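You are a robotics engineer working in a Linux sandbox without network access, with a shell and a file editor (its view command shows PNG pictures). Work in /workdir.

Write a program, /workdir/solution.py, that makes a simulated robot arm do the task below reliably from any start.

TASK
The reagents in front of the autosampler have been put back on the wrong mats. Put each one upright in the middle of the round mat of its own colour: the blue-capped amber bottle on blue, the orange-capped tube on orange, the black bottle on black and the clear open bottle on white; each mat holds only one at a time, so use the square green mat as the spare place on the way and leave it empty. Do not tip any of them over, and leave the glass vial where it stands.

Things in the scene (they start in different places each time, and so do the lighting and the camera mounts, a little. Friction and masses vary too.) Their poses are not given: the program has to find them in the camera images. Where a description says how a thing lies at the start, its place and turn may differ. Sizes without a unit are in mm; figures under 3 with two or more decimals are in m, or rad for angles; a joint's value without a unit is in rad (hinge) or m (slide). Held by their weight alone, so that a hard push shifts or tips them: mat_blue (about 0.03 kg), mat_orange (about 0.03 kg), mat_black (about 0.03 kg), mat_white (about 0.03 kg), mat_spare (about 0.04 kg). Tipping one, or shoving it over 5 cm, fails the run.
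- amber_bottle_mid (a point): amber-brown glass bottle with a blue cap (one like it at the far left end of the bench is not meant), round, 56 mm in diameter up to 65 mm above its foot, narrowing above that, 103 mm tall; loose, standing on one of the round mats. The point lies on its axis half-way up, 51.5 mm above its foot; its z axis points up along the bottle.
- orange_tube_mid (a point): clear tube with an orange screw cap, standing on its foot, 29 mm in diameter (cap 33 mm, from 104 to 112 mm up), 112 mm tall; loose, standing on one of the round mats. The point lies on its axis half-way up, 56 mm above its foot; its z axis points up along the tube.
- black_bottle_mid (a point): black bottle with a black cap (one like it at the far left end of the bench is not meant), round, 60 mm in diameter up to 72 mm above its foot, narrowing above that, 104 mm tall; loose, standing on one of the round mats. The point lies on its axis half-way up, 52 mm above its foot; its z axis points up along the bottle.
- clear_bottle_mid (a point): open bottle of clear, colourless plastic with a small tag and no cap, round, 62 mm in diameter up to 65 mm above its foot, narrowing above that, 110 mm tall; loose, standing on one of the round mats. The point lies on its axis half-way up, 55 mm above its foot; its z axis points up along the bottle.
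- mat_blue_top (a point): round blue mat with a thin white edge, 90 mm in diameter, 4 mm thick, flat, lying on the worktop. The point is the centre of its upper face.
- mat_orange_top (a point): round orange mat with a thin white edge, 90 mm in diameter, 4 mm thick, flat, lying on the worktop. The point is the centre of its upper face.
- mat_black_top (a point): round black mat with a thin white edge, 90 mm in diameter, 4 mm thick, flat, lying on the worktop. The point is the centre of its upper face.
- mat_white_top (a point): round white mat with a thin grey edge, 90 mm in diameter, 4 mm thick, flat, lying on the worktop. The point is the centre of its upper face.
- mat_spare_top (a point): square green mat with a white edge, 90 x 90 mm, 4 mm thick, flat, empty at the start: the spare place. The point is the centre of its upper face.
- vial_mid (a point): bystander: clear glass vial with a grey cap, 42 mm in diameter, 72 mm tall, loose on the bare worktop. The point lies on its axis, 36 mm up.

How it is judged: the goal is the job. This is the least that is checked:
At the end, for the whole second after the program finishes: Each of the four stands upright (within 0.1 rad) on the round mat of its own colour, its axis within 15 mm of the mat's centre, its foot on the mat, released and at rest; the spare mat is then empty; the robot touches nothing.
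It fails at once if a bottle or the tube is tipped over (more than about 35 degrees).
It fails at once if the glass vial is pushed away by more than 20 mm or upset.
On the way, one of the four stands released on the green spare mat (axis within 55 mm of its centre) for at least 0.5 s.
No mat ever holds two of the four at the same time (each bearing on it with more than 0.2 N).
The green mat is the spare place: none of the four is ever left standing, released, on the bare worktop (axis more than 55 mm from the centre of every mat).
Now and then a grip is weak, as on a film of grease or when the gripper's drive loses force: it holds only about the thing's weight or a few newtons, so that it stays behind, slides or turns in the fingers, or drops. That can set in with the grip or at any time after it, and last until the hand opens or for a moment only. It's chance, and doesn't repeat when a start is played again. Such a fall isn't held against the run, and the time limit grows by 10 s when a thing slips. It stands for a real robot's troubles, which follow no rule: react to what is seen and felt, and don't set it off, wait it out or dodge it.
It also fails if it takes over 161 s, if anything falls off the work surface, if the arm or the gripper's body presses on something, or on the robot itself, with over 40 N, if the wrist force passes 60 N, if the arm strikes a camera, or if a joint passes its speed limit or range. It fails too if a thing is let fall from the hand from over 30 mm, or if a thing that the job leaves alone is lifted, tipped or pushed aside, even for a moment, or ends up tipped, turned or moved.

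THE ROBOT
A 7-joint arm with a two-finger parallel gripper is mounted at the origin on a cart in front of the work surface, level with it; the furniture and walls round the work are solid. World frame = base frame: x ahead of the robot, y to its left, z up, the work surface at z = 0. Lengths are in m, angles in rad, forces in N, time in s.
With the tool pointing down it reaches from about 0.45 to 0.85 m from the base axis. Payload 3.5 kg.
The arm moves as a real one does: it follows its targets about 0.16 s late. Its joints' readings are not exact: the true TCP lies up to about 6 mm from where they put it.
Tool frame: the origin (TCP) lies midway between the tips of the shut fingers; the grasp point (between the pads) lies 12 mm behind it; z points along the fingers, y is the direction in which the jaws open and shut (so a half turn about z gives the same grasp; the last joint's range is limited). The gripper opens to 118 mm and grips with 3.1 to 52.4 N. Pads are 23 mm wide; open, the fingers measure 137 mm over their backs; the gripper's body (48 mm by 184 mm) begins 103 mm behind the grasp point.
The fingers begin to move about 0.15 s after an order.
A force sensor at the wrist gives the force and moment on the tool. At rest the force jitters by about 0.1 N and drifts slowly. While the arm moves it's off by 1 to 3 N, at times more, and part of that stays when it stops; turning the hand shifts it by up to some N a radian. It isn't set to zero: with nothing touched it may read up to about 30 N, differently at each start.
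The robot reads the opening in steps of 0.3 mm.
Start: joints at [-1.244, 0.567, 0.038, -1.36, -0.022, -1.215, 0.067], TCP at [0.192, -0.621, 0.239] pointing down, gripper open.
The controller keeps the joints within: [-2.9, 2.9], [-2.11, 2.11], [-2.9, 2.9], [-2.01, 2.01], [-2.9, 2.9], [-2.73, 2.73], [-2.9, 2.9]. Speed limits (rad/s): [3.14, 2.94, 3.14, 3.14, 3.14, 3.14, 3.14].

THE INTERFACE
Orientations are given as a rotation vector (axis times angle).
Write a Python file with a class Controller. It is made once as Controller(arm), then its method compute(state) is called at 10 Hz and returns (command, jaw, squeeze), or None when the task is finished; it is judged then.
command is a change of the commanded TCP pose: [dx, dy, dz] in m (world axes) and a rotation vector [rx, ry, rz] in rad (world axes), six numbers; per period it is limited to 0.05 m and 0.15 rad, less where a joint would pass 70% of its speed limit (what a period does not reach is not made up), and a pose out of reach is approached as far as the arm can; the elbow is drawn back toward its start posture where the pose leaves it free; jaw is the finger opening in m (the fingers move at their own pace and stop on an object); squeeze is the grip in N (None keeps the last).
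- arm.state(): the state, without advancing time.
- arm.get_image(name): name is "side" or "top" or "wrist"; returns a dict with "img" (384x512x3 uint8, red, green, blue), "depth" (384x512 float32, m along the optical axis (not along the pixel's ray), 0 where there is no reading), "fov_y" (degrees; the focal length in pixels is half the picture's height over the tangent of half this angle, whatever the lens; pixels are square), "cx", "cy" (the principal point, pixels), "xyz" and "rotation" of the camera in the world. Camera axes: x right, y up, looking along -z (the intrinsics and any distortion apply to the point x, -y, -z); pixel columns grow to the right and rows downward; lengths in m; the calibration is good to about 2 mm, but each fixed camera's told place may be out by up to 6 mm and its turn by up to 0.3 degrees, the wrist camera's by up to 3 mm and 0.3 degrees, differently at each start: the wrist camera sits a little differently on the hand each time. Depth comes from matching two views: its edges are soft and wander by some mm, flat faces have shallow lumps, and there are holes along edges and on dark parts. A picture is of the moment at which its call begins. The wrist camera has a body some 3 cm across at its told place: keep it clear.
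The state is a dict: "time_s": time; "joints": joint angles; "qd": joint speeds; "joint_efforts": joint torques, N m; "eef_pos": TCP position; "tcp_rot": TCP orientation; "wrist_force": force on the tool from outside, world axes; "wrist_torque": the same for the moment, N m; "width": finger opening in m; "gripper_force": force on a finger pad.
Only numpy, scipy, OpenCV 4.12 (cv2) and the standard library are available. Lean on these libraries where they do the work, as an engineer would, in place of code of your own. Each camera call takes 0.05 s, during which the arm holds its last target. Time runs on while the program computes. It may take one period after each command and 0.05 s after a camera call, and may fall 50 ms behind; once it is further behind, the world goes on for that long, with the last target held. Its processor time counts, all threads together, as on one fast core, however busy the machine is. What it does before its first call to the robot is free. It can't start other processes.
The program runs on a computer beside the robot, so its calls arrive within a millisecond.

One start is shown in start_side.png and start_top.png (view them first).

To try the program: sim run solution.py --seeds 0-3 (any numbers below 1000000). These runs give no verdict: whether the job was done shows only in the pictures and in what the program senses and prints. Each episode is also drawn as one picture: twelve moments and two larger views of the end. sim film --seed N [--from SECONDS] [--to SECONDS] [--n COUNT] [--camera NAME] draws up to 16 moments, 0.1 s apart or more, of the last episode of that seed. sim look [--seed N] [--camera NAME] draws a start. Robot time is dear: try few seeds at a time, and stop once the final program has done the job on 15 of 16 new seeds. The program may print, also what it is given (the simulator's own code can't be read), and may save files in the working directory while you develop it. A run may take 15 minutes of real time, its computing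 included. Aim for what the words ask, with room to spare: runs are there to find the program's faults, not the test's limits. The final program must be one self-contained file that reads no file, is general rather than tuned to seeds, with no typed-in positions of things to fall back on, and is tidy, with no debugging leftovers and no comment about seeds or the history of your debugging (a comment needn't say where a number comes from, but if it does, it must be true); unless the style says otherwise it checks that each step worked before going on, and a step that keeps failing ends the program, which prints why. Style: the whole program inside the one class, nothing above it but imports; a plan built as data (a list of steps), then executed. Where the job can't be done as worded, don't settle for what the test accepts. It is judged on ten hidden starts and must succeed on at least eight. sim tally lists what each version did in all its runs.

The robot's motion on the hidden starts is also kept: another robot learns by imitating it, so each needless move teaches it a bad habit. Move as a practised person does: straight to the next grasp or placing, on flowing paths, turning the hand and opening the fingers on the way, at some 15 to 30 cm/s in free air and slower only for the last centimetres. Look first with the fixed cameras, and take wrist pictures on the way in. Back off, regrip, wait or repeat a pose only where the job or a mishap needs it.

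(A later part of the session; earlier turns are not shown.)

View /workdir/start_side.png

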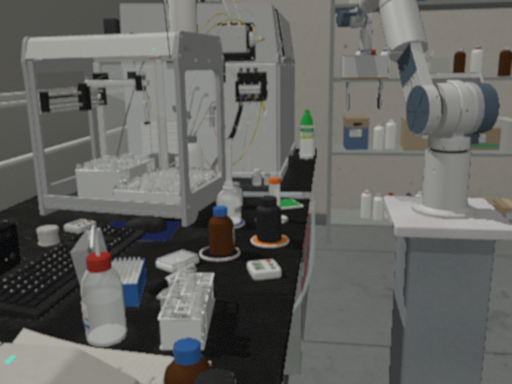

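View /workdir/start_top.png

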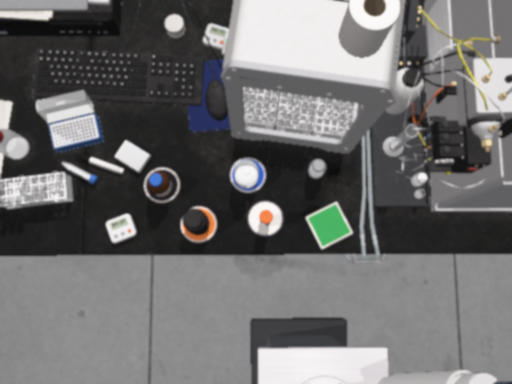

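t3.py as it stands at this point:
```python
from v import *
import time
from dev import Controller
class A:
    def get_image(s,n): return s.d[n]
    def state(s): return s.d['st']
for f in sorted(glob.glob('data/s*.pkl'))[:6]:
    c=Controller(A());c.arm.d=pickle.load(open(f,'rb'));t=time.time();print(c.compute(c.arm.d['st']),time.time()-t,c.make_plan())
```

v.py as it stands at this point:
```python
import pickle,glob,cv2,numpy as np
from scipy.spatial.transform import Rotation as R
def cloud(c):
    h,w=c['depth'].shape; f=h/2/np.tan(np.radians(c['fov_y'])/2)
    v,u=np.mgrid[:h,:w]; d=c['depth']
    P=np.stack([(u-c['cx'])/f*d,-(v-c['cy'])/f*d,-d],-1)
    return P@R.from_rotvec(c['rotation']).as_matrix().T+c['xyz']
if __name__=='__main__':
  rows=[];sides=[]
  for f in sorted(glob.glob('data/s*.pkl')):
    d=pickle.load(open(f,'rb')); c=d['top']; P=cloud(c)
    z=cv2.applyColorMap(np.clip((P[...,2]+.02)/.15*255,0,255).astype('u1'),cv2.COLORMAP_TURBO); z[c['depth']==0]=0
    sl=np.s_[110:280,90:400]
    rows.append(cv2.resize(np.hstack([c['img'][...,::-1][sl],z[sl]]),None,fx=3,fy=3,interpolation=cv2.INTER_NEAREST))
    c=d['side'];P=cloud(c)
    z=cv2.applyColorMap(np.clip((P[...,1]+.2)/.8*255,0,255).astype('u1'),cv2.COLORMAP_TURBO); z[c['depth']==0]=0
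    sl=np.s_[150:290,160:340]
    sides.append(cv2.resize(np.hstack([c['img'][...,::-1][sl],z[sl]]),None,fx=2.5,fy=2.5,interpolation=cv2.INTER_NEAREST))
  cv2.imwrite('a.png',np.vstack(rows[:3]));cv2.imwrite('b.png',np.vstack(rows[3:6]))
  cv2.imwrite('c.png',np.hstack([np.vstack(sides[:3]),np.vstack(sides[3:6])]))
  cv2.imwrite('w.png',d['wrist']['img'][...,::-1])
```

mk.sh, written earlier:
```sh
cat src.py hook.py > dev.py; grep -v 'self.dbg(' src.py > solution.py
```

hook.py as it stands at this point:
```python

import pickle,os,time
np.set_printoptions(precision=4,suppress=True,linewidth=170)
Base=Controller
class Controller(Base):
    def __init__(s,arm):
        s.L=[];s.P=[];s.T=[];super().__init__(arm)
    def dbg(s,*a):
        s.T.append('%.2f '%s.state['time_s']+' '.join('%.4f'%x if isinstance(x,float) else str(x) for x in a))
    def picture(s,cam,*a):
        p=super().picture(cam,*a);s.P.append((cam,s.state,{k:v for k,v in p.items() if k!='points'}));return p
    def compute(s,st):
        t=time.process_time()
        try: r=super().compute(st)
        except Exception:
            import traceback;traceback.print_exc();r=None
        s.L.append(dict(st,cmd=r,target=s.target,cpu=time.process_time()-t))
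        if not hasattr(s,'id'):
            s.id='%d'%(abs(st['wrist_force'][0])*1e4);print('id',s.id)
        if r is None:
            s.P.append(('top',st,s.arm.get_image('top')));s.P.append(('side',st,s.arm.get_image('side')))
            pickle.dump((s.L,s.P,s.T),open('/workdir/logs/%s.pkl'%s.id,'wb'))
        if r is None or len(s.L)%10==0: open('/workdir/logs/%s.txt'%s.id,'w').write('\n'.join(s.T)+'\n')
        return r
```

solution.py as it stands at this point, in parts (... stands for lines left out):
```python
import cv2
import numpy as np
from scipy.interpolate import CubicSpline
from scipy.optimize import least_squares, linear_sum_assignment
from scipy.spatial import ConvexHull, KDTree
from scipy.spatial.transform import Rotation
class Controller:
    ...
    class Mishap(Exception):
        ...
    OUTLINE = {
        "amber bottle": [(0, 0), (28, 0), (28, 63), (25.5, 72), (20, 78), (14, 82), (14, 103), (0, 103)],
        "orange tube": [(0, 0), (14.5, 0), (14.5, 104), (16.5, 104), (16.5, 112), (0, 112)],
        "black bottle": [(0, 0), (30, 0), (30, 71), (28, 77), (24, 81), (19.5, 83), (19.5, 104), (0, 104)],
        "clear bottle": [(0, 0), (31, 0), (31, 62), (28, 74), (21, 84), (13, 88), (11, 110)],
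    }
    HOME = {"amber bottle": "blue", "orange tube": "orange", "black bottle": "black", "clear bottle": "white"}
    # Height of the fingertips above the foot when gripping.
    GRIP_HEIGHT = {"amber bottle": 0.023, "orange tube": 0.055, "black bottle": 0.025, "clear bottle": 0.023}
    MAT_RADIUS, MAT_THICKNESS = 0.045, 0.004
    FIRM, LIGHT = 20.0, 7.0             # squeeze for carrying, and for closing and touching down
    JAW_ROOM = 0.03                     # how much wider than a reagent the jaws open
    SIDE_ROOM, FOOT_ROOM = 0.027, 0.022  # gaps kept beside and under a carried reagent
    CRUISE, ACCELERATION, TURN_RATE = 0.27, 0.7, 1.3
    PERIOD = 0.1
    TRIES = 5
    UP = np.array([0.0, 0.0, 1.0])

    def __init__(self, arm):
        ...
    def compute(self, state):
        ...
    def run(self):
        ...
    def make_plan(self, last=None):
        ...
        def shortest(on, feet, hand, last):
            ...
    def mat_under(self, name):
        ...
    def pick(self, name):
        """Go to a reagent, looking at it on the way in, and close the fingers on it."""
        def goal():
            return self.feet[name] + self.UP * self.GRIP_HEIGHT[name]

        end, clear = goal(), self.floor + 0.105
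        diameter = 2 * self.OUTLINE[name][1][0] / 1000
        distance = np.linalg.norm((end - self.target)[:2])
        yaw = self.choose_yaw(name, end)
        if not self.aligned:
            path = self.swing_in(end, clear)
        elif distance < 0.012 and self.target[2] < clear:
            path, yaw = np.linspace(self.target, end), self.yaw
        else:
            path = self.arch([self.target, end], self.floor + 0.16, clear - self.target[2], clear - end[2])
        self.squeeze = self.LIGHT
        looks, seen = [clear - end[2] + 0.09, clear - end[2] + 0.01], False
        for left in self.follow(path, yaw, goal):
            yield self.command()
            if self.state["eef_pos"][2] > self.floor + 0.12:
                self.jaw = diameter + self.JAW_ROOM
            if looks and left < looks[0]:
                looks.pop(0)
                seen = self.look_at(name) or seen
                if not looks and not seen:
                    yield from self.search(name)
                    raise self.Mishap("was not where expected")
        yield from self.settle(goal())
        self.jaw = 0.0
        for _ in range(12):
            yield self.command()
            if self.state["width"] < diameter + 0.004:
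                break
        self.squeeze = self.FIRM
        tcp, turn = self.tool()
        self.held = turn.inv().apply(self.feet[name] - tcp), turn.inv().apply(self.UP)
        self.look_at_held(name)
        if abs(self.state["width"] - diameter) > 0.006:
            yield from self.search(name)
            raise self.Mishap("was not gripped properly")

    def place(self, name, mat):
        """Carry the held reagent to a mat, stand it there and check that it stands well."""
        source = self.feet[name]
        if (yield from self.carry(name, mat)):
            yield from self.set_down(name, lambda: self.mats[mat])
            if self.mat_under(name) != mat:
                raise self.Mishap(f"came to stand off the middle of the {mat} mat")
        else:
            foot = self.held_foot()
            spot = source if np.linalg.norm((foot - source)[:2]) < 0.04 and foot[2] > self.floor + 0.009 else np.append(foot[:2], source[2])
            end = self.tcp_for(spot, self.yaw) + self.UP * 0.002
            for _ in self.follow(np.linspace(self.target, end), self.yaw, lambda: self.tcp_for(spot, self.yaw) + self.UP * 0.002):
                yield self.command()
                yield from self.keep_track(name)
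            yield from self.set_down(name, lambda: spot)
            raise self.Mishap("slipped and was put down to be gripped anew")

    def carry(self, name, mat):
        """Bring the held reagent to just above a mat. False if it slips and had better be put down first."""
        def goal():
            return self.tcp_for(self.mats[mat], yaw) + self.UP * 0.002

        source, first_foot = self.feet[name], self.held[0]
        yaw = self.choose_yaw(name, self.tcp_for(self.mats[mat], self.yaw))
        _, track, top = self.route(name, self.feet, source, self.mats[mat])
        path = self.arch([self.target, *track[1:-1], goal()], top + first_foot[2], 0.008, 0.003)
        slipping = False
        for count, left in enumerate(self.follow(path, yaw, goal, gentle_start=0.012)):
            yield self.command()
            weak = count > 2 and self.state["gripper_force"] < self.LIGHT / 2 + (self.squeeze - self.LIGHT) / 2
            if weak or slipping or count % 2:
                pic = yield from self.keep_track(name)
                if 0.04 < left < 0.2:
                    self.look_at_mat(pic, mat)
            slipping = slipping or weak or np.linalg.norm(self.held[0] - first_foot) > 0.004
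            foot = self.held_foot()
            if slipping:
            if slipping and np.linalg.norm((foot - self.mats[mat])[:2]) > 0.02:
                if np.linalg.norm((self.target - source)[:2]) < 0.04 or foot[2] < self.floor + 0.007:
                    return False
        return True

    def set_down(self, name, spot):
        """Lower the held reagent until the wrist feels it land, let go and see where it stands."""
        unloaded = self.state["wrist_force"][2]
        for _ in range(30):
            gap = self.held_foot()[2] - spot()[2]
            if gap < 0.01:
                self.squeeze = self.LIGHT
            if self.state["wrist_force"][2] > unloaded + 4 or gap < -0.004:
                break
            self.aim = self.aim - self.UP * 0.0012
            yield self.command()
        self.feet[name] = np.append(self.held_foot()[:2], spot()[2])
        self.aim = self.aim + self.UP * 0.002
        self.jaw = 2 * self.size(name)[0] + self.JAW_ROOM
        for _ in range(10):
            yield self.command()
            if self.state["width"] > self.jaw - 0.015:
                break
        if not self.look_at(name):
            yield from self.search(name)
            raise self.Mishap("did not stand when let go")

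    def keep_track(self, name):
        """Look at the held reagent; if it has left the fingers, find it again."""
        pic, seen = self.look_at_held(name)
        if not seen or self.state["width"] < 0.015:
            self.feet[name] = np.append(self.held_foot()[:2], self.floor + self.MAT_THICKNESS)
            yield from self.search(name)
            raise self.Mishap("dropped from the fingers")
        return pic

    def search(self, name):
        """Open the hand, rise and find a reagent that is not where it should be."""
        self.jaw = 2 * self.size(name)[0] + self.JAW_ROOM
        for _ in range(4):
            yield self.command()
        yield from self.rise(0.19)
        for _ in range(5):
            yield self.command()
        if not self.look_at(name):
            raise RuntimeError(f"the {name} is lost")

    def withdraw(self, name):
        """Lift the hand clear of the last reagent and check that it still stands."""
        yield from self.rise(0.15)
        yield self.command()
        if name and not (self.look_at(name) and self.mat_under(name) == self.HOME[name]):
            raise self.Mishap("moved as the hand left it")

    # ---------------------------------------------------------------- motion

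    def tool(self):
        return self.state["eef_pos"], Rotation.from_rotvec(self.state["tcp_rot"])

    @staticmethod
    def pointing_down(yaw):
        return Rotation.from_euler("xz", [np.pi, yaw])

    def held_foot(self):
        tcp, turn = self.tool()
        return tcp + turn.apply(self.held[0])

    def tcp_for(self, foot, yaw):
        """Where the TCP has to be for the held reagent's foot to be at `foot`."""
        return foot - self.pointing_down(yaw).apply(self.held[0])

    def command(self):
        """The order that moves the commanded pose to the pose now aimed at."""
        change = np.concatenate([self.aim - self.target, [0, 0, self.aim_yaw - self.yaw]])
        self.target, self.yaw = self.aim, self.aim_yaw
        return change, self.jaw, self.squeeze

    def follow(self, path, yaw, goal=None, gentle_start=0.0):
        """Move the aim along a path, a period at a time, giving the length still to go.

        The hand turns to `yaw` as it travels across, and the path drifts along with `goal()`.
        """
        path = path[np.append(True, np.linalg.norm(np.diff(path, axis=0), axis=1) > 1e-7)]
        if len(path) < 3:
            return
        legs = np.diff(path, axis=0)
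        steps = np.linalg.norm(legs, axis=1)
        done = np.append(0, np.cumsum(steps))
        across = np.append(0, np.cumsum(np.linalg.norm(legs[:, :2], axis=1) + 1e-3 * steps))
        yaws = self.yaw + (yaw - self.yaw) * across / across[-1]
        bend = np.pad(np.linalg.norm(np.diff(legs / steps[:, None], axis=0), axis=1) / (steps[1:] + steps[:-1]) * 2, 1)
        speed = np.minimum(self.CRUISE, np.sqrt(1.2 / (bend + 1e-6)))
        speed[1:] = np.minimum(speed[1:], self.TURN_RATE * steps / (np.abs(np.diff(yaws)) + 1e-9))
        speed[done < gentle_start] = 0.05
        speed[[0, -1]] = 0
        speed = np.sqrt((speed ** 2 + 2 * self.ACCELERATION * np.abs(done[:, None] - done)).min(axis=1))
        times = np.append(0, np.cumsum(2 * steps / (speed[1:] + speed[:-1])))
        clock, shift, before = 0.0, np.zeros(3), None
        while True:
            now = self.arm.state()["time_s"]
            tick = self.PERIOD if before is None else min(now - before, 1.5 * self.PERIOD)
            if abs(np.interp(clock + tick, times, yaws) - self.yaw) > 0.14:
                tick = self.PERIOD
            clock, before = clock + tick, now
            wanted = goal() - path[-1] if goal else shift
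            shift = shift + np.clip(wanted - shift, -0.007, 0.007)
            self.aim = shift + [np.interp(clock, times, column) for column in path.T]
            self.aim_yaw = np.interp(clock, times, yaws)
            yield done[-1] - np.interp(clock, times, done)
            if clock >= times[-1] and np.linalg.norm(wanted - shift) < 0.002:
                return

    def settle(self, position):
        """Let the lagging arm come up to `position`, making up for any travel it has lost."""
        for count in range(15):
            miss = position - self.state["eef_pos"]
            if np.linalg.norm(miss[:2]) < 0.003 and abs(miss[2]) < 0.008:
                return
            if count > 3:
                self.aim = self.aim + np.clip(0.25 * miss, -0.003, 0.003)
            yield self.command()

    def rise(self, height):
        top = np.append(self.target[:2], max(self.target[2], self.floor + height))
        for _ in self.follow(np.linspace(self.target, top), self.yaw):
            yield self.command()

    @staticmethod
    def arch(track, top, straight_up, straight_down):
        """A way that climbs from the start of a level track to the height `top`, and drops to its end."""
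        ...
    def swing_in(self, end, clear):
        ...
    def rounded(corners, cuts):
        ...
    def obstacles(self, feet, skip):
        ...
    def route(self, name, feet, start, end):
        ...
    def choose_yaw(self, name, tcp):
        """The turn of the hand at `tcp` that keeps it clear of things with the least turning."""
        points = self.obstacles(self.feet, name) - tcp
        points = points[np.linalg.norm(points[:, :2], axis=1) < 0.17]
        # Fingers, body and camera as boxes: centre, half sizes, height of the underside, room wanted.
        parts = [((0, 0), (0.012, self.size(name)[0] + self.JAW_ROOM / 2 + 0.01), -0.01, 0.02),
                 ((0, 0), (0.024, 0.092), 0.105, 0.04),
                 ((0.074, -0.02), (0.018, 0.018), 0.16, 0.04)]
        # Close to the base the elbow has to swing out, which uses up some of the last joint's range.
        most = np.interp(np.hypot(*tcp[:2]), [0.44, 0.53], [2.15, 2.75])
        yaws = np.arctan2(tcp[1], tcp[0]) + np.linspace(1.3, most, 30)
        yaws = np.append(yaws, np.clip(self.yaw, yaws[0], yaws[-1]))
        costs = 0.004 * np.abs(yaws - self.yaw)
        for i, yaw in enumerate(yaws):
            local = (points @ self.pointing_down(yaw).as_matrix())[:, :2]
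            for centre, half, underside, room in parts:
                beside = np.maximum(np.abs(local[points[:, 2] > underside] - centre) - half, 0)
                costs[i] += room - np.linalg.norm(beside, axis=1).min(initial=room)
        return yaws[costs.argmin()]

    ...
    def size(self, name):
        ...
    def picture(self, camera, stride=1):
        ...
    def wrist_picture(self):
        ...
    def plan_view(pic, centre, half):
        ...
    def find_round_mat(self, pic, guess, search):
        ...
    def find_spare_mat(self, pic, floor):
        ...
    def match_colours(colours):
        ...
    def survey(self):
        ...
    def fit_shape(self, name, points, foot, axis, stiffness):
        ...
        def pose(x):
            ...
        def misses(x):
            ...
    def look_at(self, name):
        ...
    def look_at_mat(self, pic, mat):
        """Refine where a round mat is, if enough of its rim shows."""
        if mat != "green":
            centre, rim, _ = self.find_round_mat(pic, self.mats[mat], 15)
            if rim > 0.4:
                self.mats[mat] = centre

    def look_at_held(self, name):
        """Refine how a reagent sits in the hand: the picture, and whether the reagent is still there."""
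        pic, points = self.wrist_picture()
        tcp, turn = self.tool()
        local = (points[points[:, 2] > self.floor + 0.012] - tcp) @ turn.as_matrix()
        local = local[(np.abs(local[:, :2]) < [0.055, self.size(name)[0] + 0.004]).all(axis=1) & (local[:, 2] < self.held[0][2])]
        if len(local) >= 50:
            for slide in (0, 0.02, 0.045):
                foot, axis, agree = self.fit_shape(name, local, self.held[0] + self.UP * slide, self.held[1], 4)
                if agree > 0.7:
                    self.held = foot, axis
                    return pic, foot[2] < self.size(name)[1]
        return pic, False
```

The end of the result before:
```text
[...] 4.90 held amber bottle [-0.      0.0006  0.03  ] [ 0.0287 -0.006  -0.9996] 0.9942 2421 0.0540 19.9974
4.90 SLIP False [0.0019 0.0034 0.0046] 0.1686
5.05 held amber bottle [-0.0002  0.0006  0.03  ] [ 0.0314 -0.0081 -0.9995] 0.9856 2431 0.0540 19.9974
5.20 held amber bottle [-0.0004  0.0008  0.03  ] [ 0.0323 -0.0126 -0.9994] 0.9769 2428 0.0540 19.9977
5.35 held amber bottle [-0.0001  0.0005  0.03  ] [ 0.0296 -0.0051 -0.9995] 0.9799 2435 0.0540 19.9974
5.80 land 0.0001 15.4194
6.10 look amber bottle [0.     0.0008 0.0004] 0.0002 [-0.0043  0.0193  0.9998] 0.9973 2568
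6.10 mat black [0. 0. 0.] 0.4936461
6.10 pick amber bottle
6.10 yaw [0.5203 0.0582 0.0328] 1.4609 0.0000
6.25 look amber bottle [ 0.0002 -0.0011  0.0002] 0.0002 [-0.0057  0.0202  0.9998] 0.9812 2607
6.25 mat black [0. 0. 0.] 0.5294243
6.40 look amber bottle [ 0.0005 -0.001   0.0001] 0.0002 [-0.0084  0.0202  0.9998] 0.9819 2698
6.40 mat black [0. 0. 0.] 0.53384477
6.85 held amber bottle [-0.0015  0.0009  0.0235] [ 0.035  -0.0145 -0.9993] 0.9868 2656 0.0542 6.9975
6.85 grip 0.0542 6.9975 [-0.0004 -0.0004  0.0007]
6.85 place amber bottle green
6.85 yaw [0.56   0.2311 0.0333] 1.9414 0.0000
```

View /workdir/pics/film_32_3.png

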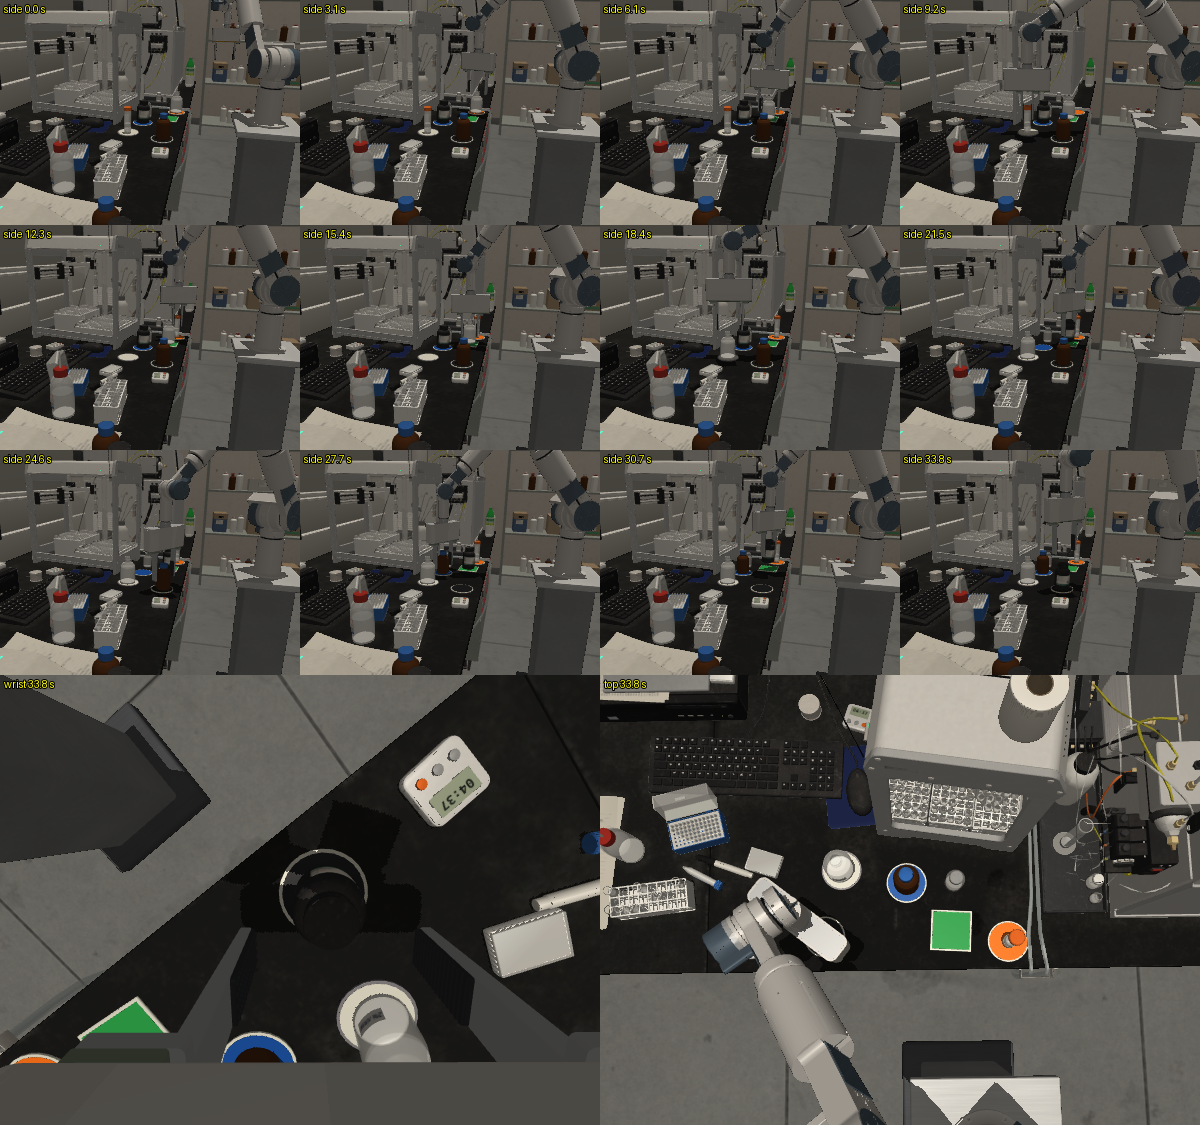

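```bash
cd /workdir; python3 - <<'E'
s=open('src.py').read()
def rep(a,b):
    global s
    assert s.count(a)==1,a
    s=s.replace(a,b)
def between(a,b,new):
    global s
    i=s.index(a);j=s.index(b,i);s=s[:i]+new+s[j:]
rep('''    FIRM, LIGHT = 20.0, 7.0             # squeeze for carrying, and for closing and touching down
    JAW_ROOM = 0.03                     # how much wider than a reagent the jaws open
''','''    LIGHT, FIRM, HARD = 7.0, 20.0, 40.0  # squeeze to close and touch down, to carry, to check a slip
    JAW_ROOM = 0.03                      # how much wider than a reagent the jaws open
''')
rep('distance < 0.012 and','distance < 0.03 and')
rep('''        self.held = turn.inv().apply(self.feet[name] - tcp), turn.inv().apply(self.UP)
        self.look_at_held(name)
''','''        self.hold_as(name, turn.inv().apply(self.feet[name] - tcp), turn.inv().apply(self.UP))
        self.unloaded = self.state["wrist_force"][2] if False else unloaded
        self.look_at_held(name)
'''.replace('self.state["wrist_force"][2] if False else unloaded','unloaded').replace('        self.unloaded = unloaded\n',''))
rep('''        self.jaw = 0.0
''','''        self.jaw, self.unloaded = 0.0, self.state["wrist_force"][2]
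''')
between('    def place(self','    def withdraw','''    def place(self, name, mat):
        """Carry the held reagent to a mat, stand it there and check that it stands well."""
        spot = self.feet[name]
        arrived = yield from self.carry(name, mat, spot)
        if not arrived and not self.is_over(spot, 0.04):
            # Over the bare worktop: try to lift it again before letting go of it there.
            spot = np.append(self.held_sole()[:2], spot[2])
            yield from self.bring_over(name, spot)
            arrived = yield from self.carry(name, mat, spot)
        if arrived:
            yield from self.set_down(name, self.mats[mat])
            if self.mat_under(name) != mat:
                raise self.Mishap(f"came to stand off the middle of the {mat} mat")
            return
        if self.held_sole()[2] < spot[2] + 0.003:
            spot = np.append(self.held_sole()[:2], spot[2])
        yield from self.bring_over(name, spot)
        yield from self.set_down(name, spot)
        raise self.Mishap("slipped and was put down to be gripped anew")

    def carry(self, name, mat, source):
        """Bring the held reagent to just above a mat. False if it slips while still low or at the start."""
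        def goal():
            return self.tcp_over(self.mats[mat], yaw)

        first_sole, slipping = self.sole, False
        yaw = self.choose_yaw(name, self.tcp_over(self.mats[mat], self.yaw))
        _, track, top = self.route(name, self.feet, source, self.mats[mat])
        path = self.arch([self.target, *track[2:-2], goal()], top + first_sole[2], 0.008, 0.003)
        for count, left in enumerate(self.follow(path, yaw, goal, gentle_start=0.012)):
            yield self.command()
            weak = count > 1 and self.state["gripper_force"] < 0.6 * self.FIRM
            if weak or slipping or count % 2:
                pic = yield from self.keep_track(name)
                if 0.04 < left < 0.2:
                    self.look_at_mat(pic, mat)
            slipping = slipping or weak or np.linalg.norm(self.sole - first_sole) > 0.005
            if slipping: self.dbg('SLIP', weak, self.held_sole() - source, left)
            if slipping and not self.is_over(self.mats[mat], 0.02):
                self.squeeze = self.HARD
                at_start = np.linalg.norm((self.target - source)[:2]) < 0.04
                if at_start or self.held_sole()[2] < self.floor + 0.006:
                    return False
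        return True

    def bring_over(self, name, spot):
        """Bring a slipping reagent straight to just above a spot close by."""
        def goal():
            return self.tcp_over(spot, self.yaw)

        for _ in self.follow(np.linspace(self.target, goal()), self.yaw, goal):
            yield self.command()
            yield from self.keep_track(name)

    def set_down(self, name, spot):
        """Lower the held reagent until the wrist feels it land, let go and see that it stands."""
        for _ in range(30):
            gap = self.held_sole()[2] - spot[2]
            if gap < 0.012:
                self.squeeze = self.LIGHT
            if gap > 0.004:
                self.unloaded = min(self.state["wrist_force"][2], self.unloaded + 1)
            if self.state["wrist_force"][2] > self.unloaded + 4 or gap < -0.006:
                break
            self.aim = self.aim - self.UP * 0.0012
            yield self.command()
        self.dbg('land', gap, self.state["wrist_force"][2] - self.unloaded)
        self.feet[name] = np.append(self.held_sole()[:2], spot[2])
        self.squeeze = self.LIGHT
        yield from self.roll_upright(name)
        self.aim = self.aim + self.UP * 0.002
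        yield from self.let_go(name)
        if not self.look_at(name):
            yield from self.search(name)
            raise self.Mishap("did not stand still when let go")

    def roll_upright(self, name):
        """Stand up a reagent that has turned in the fingers by rolling it about the edge it has landed on."""
        tcp, turn = self.tool()
        axis = turn.apply(self.held[1])
        tilt = np.arccos(min(axis[2], 1))
        if tilt < 0.1:
            return
        lean = np.append(axis[:2], 0) / np.sin(tilt)
        edge = self.held_sole() + lean * self.size(name)[0] * np.cos(tilt)
        lever, start = tcp + 0.012 * self.UP - edge, self.aim
        for angle in np.linspace(0, tilt, 10)[1:]:
            self.aim = start + Rotation.from_rotvec(np.cross(lean, self.UP) * angle).apply(lever) - lever
            yield self.command()
        yield self.command()

    def let_go(self, name):
        self.jaw = 2 * self.size(name)[0] + self.JAW_ROOM
        for _ in range(10):
            yield self.command()
            if self.state["width"] > self.jaw - 0.015:
                return

    def keep_track(self, name):
        """Look at the held reagent and return the picture; if it has left the fingers, find it again."""
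        pic, there = self.look_at_held(name)
        if not there or self.state["width"] < 0.015:
            self.feet[name] = np.append(self.held_sole()[:2], self.floor + self.MAT_THICKNESS)
            yield from self.search(name)
            raise self.Mishap("dropped from the fingers")
        if self.held_sole()[2] > self.floor + 0.012:
            self.unloaded = self.state["wrist_force"][2]
        return pic

    def search(self, name):
        """Open the hand, rise and find a reagent that is not where it should be."""
        yield from self.let_go(name)
        yield from self.rise(0.19)
        for _ in range(4):
            yield self.command()
            points = self.wrist_picture()[1]
            points = points[np.abs(points[:, 2] - self.floor - self.size(name)[1]) < 0.012]
            known = self.obstacles(self.feet, name)
            known = KDTree(known[known[:, 2] > self.floor + 0.08, :2])
            points = points[known.query(points[:, :2])[0] > 0.033]
            if len(points) > 20:
                self.feet[name] = np.append(np.median(points[:, :2], axis=0), self.feet[name][2])
                if self.look_at(name):
                    return
        raise RuntimeError(f"the {name} is not seen standing anywhere near; it has probably fallen over")

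''')
between('    def held_foot','    def follow','''    def hold_as(self, name, foot, axis):
        """Note a reagent's foot and axis in the tool frame, and its sole: the foot at its lowest edge's level."""
        self.held = foot, axis
        self.sole = foot + [0, 0, self.size(name)[0] * np.hypot(*axis[:2])]

    def held_sole(self):
        tcp, turn = self.tool()
        return tcp + turn.apply(self.sole)

    def is_over(self, spot, radius):
        return np.linalg.norm((self.held_sole() - spot)[:2]) < radius

    def tcp_over(self, spot, yaw):
        """Where the TCP has to be for the held reagent to hover just above a spot."""
        return spot + 0.002 * self.UP - self.pointing_down(yaw).apply(self.sole)

    def command(self, extra_turn=0.0):
        """The order that moves the commanded pose to the pose now aimed at."""
        change = np.concatenate([self.aim - self.target, self.UP * (self.aim_yaw - self.yaw) + extra_turn])
        self.target, self.yaw = self.aim, self.aim_yaw
        return change, self.jaw, self.squeeze

''')
between('    def settle','    def rise','''    def settle(self, position):
        """Let the lagging arm come up to `position`, making up for any travel lost at a joint's limit."""
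        for count in range(20):
            tcp, turn = self.tool()
            miss, twist = position - tcp, (self.pointing_down(self.yaw) * turn.inv()).as_rotvec()
            if np.linalg.norm(miss[:2]) < 0.003 and abs(miss[2]) < 0.008 and np.linalg.norm(twist) < 0.03:
                return
            gain = 0.25 if count > 3 else 0.0
            if gain: self.dbg('SETTLE', miss, twist)
            self.aim = self.aim + np.clip(gain * miss, -0.003, 0.003)
            yield self.command(gain * twist)

''')
rep('"""The turn of the hand at `tcp` that keeps it clear of things with the least turning."""','"""The turn of the hand at `tcp` that keeps it clear, as near as may be to jaws along the bench."""')
rep('[2.15, 2.75]','[2.15, 2.7]')
rep('''        yaws = np.append(yaws, np.clip(self.yaw, yaws[0], yaws[-1]))
        costs = 0.004 * np.abs(yaws - self.yaw)
''','''        costs = 0.01 * np.abs(yaws - np.pi)
''')
rep("0.004 * abs(yaws[costs.argmin()] - self.yaw)","0.01 * abs(yaws[costs.argmin()] - np.pi)")
i=s.index('    def look_at_held')
s=s[:i]+'''    def look_at_held(self, name):
        """Refine how a reagent sits in the hand: the picture, and whether the reagent is still there."""
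        pic, points = self.wrist_picture()
        radius, height = self.size(name)
        tcp, turn = self.tool()
        local = (points[points[:, 2] > self.floor + 0.012] - tcp) @ turn.as_matrix()
        local = local[(np.abs(local) < [0.055, radius + 0.004, np.inf]).all(axis=1) & (local[:, 2] < self.held[0][2])]
        if np.count_nonzero(local[:, 2] < 0) < 30:
            return pic, False
        slid = np.percentile(local[:, 2], 3) + height - self.held[0][2]
        for slide in (0.0, slid):
            foot, axis, agree = self.fit_shape(name, local, self.held[0] + [0, 0, slide], self.held[1], 4)
            self.dbg('held', name, foot, axis, agree, len(local), self.state['width'], self.state['gripper_force'])
            if agree > 0.75:
                self.hold_as(name, foot, axis)
                break
        return pic, True
'''
open('src.py','w').write(s)
h=open('hook.py').read()
h=h.replace("s.P.append((cam,s.state,{k:v for k,v in p.items() if k!='points'}))","s.P.append((cam,s.state,{k:(v.astype('f2') if k=='depth' and cam=='wrist' else v) for k,v in p.items() if k!='points' and (k!='img' or cam!='wrist')}))").replace("pickle.dump((s.L,s.P,s.T)","pickle.dump((s.L,s.P if len(s.P)<140 else s.P[:1]+s.P[-139:],s.T)")
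open('hook.py','w').write(h)
E
sh mk.sh; rm logs/*; python3 t3.py | tail -1 | cut -c1-100; rm -f logs/*; time sim run dev.py --seeds 10-17 | grep -v drawn; grep -c -E 'SLIP|SETTLE' logs/*.txt
```

```text
(array([0.0016, 0.0045, 0.0006, 0.    , 0.    , 0.0249]), 0.11786, 7.0) 0.43772053718566895 [('pick'
seed 10: ran (28.5 s, 0.1 s of it while the program computed)
  peaks (forces smoothed over 0.04 s; joint_speed as a share of its limit): {'wrist_N': 14.73, 'joint_speed': 0.29}
  printed:
    id 18555
    Done: each reagent was seen standing on its own mat.
seed 11: ran (29.82 s, 0.22 s of it while the program computed)
  peaks (forces smoothed over 0.04 s; joint_speed as a share of its limit): {'wrist_N': 18.18, 'joint_speed': 0.3}
  printed:
    id 42644
    Done: each reagent was seen standing on its own mat.
seed 12: ran (33.57 s, 0.07 s of it while the program computed)
  peaks (forces smoothed over 0.04 s; joint_speed as a share of its limit): {'wrist_N': 14.61, 'joint_speed': 0.3}
  printed:
    id 22899
    Done: each reagent was seen standing on its own mat.
seed 13: ran (34.54 s, 0.09 s of it while the program computed)
  peaks (forces smoothed over 0.04 s; joint_speed as a share of its limit): {'wrist_N': 24.81, 'joint_speed': 0.35}
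  printed:
    id 14180
    Done: each reagent was seen standing on its own mat.
seed 14: ran (36.03 s, 0.23 s of it while the program computed)
  peaks (forces smoothed over 0.04 s; joint_speed as a share of its limit): {'wrist_N': 13.72, 'joint_speed': 0.29}
  printed:
    id 35268
    Done: each reagent was seen standing on its own mat.
seed 15: ran (29.12 s, 0.07 s of it while the program computed)
  peaks (forces smoothed over 0.04 s; joint_speed as a share of its limit): {'wrist_N': 22.2, 'joint_speed': 0.32}
  printed:
    id 12152
    Done: each reagent was seen standing on its own mat.
seed 16: ran (34.75 s, 0.1 s of it while the program computed)
  peaks (forces smoothed over 0.04 s; joint_speed as a share of its limit): {'wrist_N': 15.18, 'joint_speed': 0.3}
  printed:
    id 31471
    Done: each reagent was seen standing on its own mat.
seed 17: ran (34.1 s, 0.1 s of it while the program computed)
  peaks (forces smoothed over 0.04 s; joint_speed as a share of its limit): {'wrist_N': 14.6, 'joint_speed': 0.3}
  printed:
    id 71197
    Done: each reagent was seen standing on its own mat.
8 run
logs/12152.txt:0
logs/14180.txt:0
logs/18555.txt:0
logs/22899.txt:0
logs/31471.txt:0
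logs/35268.txt:0
logs/42644.txt:0
logs/71197.txt:0

real	7m34.675s
user	0m0.057s
sys	0m0.025s
```

```bash
cd /workdir; cat > an.py <<'E'
from v import *
import sys
from scipy.spatial import cKDTree
from solution import Controller
np.set_printoptions(precision=3,suppress=True,linewidth=190)
class A:
    def get_image(s,n): return s.d
g=lambda a,b,c:np.stack(np.meshgrid(a,b,c),-1).reshape(-1,3)
H=np.vstack([g([-.024,.024],np.linspace(-.092,.092,9),[-.115,-.16,-.2]),g([.059,.089],[-.035,-.005],[-.17,-.2]),g([-.012,.012],[-.06,.06],[0,-.05])])
ims=[];sp=[]
for f in sorted(glob.glob('logs/*.pkl')):
    L,P,T=pickle.load(open(f,'rb'))
    c=Controller(A());c.arm.d=P[0][2];c.survey()
    X=cloud(P[0][2])[P[0][2]['depth']>0];S=cloud(P[-1][2])[P[-1][2]['depth']>0]
    S=S[(S[:,0]>.47)&(S[:,1]<-.16)&(S[:,1]>-1.2)];X=X[(X[:,0]>.5)]
    X=np.vstack([X,S]);X=X[(X[:,2]>.14)&(X[:,2]<.7)&(X[:,0]<.8)]
    n=cKDTree(X).query(X,6)[0][:,-1];X=X[n<.012]
    face=X[(X[:,1]>-.1)&(X[:,2]>.4)][:,:2];t1=cKDTree(face);t2=cKDTree(X[X[:,1]<-.12])
    d1=[];d2=[]
    for s in L:
        Rt=R.from_rotvec(s['tcp_rot']);h=Rt.apply(H)+s['eef_pos'];w=Rt.apply([0,0,-.34])+s['eef_pos']
        d1.append(t1.query(h[:,:2])[0].min());d2.append(t2.query(h)[0].min())
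    Q=np.array([s['joints'] for s in L]);t=np.array([s['time_s'] for s in L]);E=np.array([s['eef_pos'] for s in L])
    v=np.linalg.norm(np.diff(E,axis=0),axis=1)/np.diff(t);sp.append((t[1:],v,E[1:,2]))
    # final, overhead camera
    c.arm.d=P[-2][2];pic=c.picture('top');pts=pic['points'];off=[]
    for name,m in c.HOME.items():
        ce,rim,_=c.find_round_mat(pic,c.mats[m],15);h=pts[...,2]-c.floor
        k=(np.linalg.norm(pts[...,:2]-ce[:2],axis=2)<.045)&(h>.085)&(h<.13)
        off.append('%s %.0f/%.0f'%(m,np.linalg.norm(pts[k][:,:2].mean(0)-ce[:2])*1e3,np.linalg.norm(ce-c.mats[m])*1e3) if rim>.5 and k.sum()>30 else m+' hidden')
    print(f,'sampler %.3f instr %.3f q7 %.2f q4 %.3f q3 %.2f'%(min(d1),min(d2),Q[:,6].min(),Q[:,3].min(),Q[:,2].min()),off)
im=np.full((600,1800,3),255,'u1')
for k,(t,v,z) in enumerate(sp[:3]):
    for y,col in((v,(200,0,0)),(z,(0,0,200))): cv2.polylines(im,[np.c_[t*50,200*k+195-y*550].astype('i4')],0,col)
cv2.imwrite('a.png',im)
E
python3 an.py; grep -h land logs/*.txt | awk '{printf "%s/%.0f ",$3,$4}'; echo;  grep -h ' yaw ' logs/*.txt | awk '$NF>0.003'; grep -h ' held ' logs/*.txt | awk '$(NF-3)<0.9' | wc -l
```

View /workdir/a.png

```text
logs/12152.pkl sampler 0.031 instr 0.047 q7 -2.72 q4 -2.002 q3 -0.36 ['blue hidden', 'orange 5/1', 'black 2/1', 'white 2/1']
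logs/14180.pkl sampler 0.039 instr 0.060 q7 -2.72 q4 -2.006 q3 -0.58 ['blue 1/1', 'orange hidden', 'black 3/0', 'white 7/0']
logs/18555.pkl sampler 0.048 instr 0.054 q7 -2.70 q4 -1.989 q3 -0.06 ['blue hidden', 'orange 4/1', 'black 3/0', 'white 5/3']
logs/22899.pkl sampler 0.033 instr 0.058 q7 -2.66 q4 -2.001 q3 -0.27 ['blue 6/2', 'orange hidden', 'black hidden', 'white 6/1']
logs/31471.pkl sampler 0.059 instr 0.056 q7 -2.77 q4 -1.994 q3 -0.17 ['blue 4/1', 'orange 3/1', 'black hidden', 'white 3/0']
logs/35268.pkl sampler 0.008 instr 0.068 q7 -2.68 q4 -1.999 q3 -0.21 ['blue 6/0', 'orange hidden', 'black 4/0', 'white 5/5']
logs/42644.pkl sampler 0.007 instr 0.065 q7 -2.70 q4 -2.000 q3 -0.20 ['blue hidden', 'orange 1/0', 'black hidden', 'white 3/4']
logs/71197.pkl sampler 0.038 instr 0.056 q7 -2.67 q4 -1.992 q3 -0.12 ['blue 6/2', 'orange 6/2', 'black 3/0', 'white hidden']
-0.0004/19 -0.0007/17 -0.0005/14 0.0001/15 -0.0009/17 0.0002/15 -0.0012/8 -0.0007/16 0.0010/7 -0.0021/16 -0.0008/13 0.0003/16 -0.0008/9 0.0001/13 0.0000/17 0.0005/18 -0.0009/17 -0.0011/16 -0.0005/17 -0.0007/15 0.0004/4 0.0012/13 -0.0008/10 -0.0028/17 -0.0014/17 -0.0024/12 0.0001/14 -0.0012/17 -0.0003/15 -0.0022/16 -0.0004/15 -0.0003/15 -0.0003/16 -0.0006/14 -0.0010/13 -0.0013/9 -0.0009/15 -0.0021/16 -0.0005/15 0.0012/16 -0.0009/13 -0.0003/15 0.0006/12 0.0012/13 0.0001/16 
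6.67 yaw [0.5775 0.0945 0.0322] 2.8621 0.0046
14.53 yaw [0.5895 0.0925 0.0677] 2.8556 0.0057
6.85 yaw [0.584  0.357  0.0304] 3.2487 0.0076
16.95 yaw [0.4641 0.3473 0.0294] 3.3424 0.0044
4.67 yaw [0.6182 0.1188 0.0357] 2.8898 0.0229
12.78 yaw [0.6175 0.1185 0.0311] 2.8895 0.0222
20.52 yaw [0.6186 0.1187 0.0673] 2.8896 0.0234
28.68 yaw [0.618  0.1172 0.0638] 2.8875 0.0228
4.47 yaw [0.6137 0.1074 0.0378] 2.8732 0.0148
22.42 yaw [0.6134 0.1059 0.0319] 2.8709 0.0147
8
```

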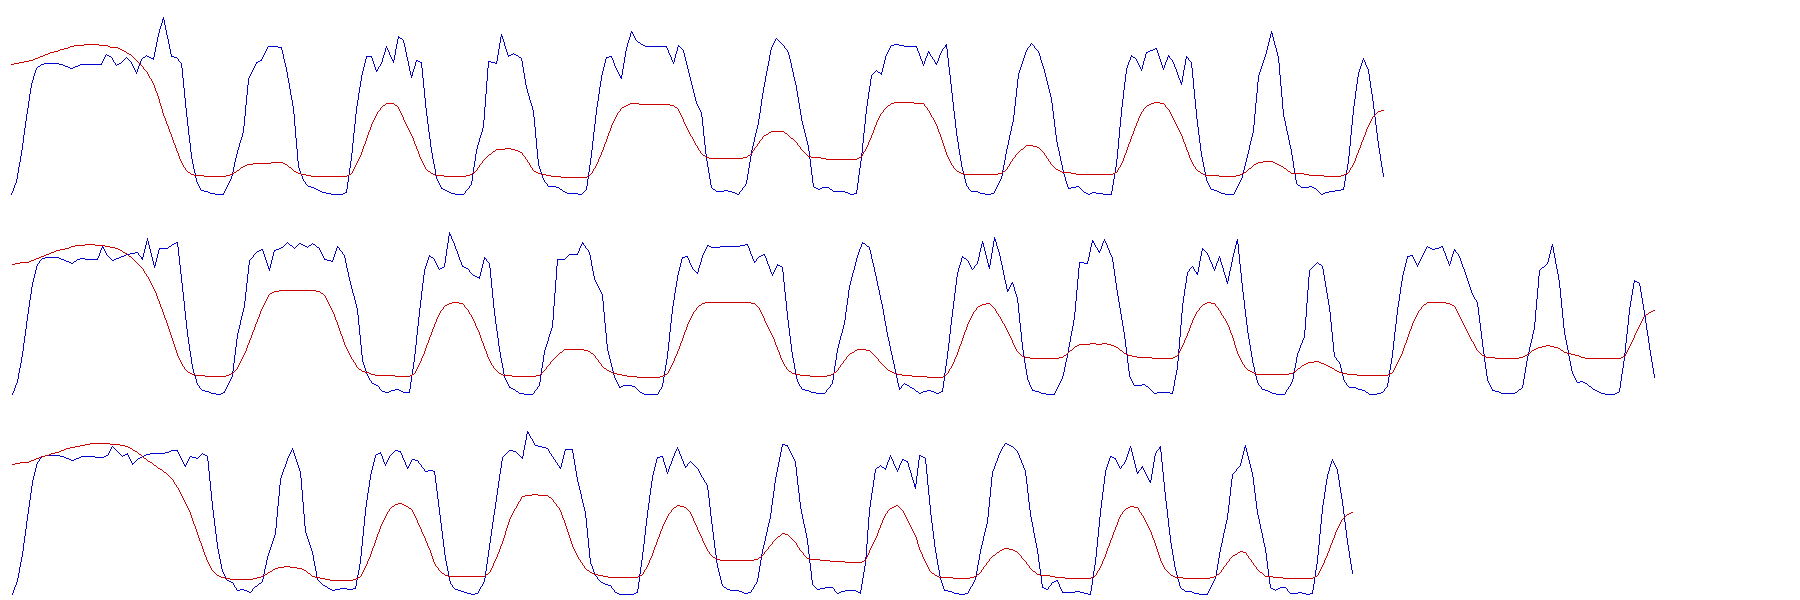

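```bash
cd /workdir; cat > an2.py <<'E'
from v import *
np.set_printoptions(precision=3,suppress=True,linewidth=190)
ims=[]
for i in('35268','42644'):
    L,P,T=pickle.load(open('logs/%s.pkl'%i,'rb'))
    n=np.array([np.cos(-.135),np.sin(-.135),0]);m=np.array([-n[1],n[0],0])
    s0=max(L,key=lambda s:s['eef_pos']@n);p0=s0['eef_pos'];print(p0,s0['time_s'])
    im=np.zeros((600,900,3),'u1')
    for cam,st,p in P:
        p['depth']=p['depth'].astype('f4')
        if cam=='wrist' and (np.linalg.norm(st['eef_pos'][:2]-p0[:2])>.1): continue
        if cam=='top' and st['time_s']>1: continue
        X=cloud(p)[p['depth']>0]
        if cam=='wrist': X=X[R.from_rotvec(st['tcp_rot']).inv().apply(X-st['eef_pos'])[:,2]>.01]
        a=(X-p0)@n;b=(X-p0)@m;k=(a>-.05)&(a<.149)&(abs(b)<.19)&(X[:,2]>0)&(X[:,2]<.59)
        col={'wrist':(0,255,0),'top':(0,0,255),'side':(255,100,0)}[cam]
        kk=k&(abs(b)<.08);im[599-(X[kk,2]*1000).astype(int),((a[kk]+.05)*2000).astype(int)]=col
        kk=k&((X[:,2]>.42)|((cam=='wrist')&(X[:,2]>.02)));im[500-((a[kk]+.05)*2000).astype(int),700-(b[kk]*1000).astype(int)]=col
    im[::20,::4]=90;im[::4,::20]=90;im[:,100,:]=255;im[400,500:]=255;ims.append(im)
    for s in L:
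        if np.linalg.norm(s['eef_pos'][:2]-p0[:2])<.02 and s['time_s']<8: print('%.2f'%s['time_s'],s['eef_pos'],s['joint_efforts'].round(1))
cv2.imwrite('a.png',np.vstack(ims))
E
python3 an2.py
```

View /workdir/a.png

```text
[0.62  0.116 0.092] 30.325
5.83 [0.607 0.116 0.052] [ -9.2 -30.6   2.8  15.1  -2.6  -1.7  -0.4]
5.92 [0.614 0.118 0.045] [ -8.6 -33.9   3.7  15.2  -2.3  -1.6  -0.4]
6.08 [0.616 0.118 0.038] [ -8.3 -34.6   4.2  17.1  -2.5  -0.4  -0.4]
6.17 [0.617 0.118 0.037] [ -8.3 -27.2   2.4  16.9  -2.    0.8  -0.4]
6.28 [0.617 0.118 0.036] [ -6.1 -26.5  -0.8  17.1  -1.1   1.9  -0.4]
6.38 [0.618 0.118 0.034] [ -2.9 -27.6  -5.2  16.9   0.4   1.6  -0.4]
6.47 [0.618 0.119 0.034] [  0.3 -18.9  -9.2  14.3   1.6   2.9  -0.4]
6.58 [0.619 0.118 0.033] [  2.8 -22.3  -8.8  14.7   1.4   2.4  -0.4]
6.67 [0.619 0.118 0.033] [  5.7 -26.7  -9.3  15.6   1.8   1.6  -0.4]
6.78 [0.619 0.117 0.033] [ 10.7 -26.7  -8.8  16.1   1.6   1.6  -0.4]
6.92 [0.618 0.117 0.033] [  9.1 -33.9  -8.7  17.7   1.6   1.1  -0.4]
7.03 [0.619 0.118 0.033] [  8.7 -70.4  -8.9  17.    1.6  -2.1  -0.4]
7.12 [0.618 0.118 0.039] [  8.8 -84.2  -9.1  18.4   1.5  -2.   -0.4]
7.22 [0.618 0.118 0.054] [  8.6 -74.7  -8.7  18.7   1.6  -2.1  -0.4]
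7.33 [0.619 0.118 0.077] [  8.2 -67.3  -7.8  18.9   1.6  -2.2  -0.4]
7.42 [0.619 0.118 0.102] [ 12.6 -61.4  -5.5  18.2   1.6  -2.1  -0.4]
7.53 [0.618 0.121 0.127] [ 16.8 -54.2  -1.4  16.8   1.7  -1.9   0.4]
7.62 [0.614 0.13  0.147] [ 19.2 -50.1   5.9  16.1   1.3  -1.8   0.4]
[0.615 0.107 0.082] 24.1667
5.72 [0.601 0.109 0.055] [ -6.9 -27.8   2.8  13.4  -2.2  -1.8  -0.4]
5.87 [0.611 0.11  0.044] [ -7.3 -41.2   3.6  16.3  -2.4  -1.7  -0.4]
5.97 [0.612 0.108 0.041] [ -7.7 -30.8   2.   16.9  -2.2  -0.9  -0.4]
6.07 [0.613 0.108 0.04 ] [ -6.9 -26.3  -2.9  16.8  -0.9   0.3  -0.4]
6.17 [0.612 0.108 0.038] [ -3.4 -26.5  -9.7  16.9   1.    2.   -0.4]
6.27 [0.613 0.108 0.036] [  1.7 -27.3  -9.5  16.8   1.5   1.6  -0.4]
6.37 [0.614 0.106 0.035] [  8.4 -24.5  -8.8  15.2   1.3   2.   -0.4]
6.47 [0.614 0.105 0.035] [  7.8 -21.3  -9.3  14.2   1.3   2.3  -0.4]
6.57 [0.615 0.105 0.035] [  9.7 -25.5  -9.   15.9   1.7   1.6  -0.4]
6.67 [0.614 0.104 0.035] [  9.7 -26.   -8.4  16.9   1.6   1.5  -0.4]
6.82 [0.614 0.106 0.035] [  8.8 -33.2  -8.7  16.6   1.6   1.   -0.4]
6.92 [0.615 0.107 0.036] [  8.7 -69.7  -8.8  16.9   1.6  -2.2  -0.4]
7.02 [0.613 0.107 0.041] [  8.9 -83.7  -8.9  18.4   1.6  -2.   -0.4]
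7.12 [0.613 0.107 0.056] [  8.7 -74.   -8.6  18.6   1.6  -2.1  -0.4]
7.22 [0.614 0.107 0.079] [  8.9 -66.9  -8.   18.8   1.6  -2.2  -0.4]
7.32 [0.615 0.107 0.104] [ 13.3 -60.8  -6.3  17.7   1.6  -2.1  -0.4]
7.42 [0.613 0.111 0.128] [ 17.5 -54.1  -3.5  16.2   1.7  -1.9   0.5]
7.52 [0.607 0.122 0.147] [ 19.5 -50.4   1.7  15.5   1.7  -1.7   0.5]
```

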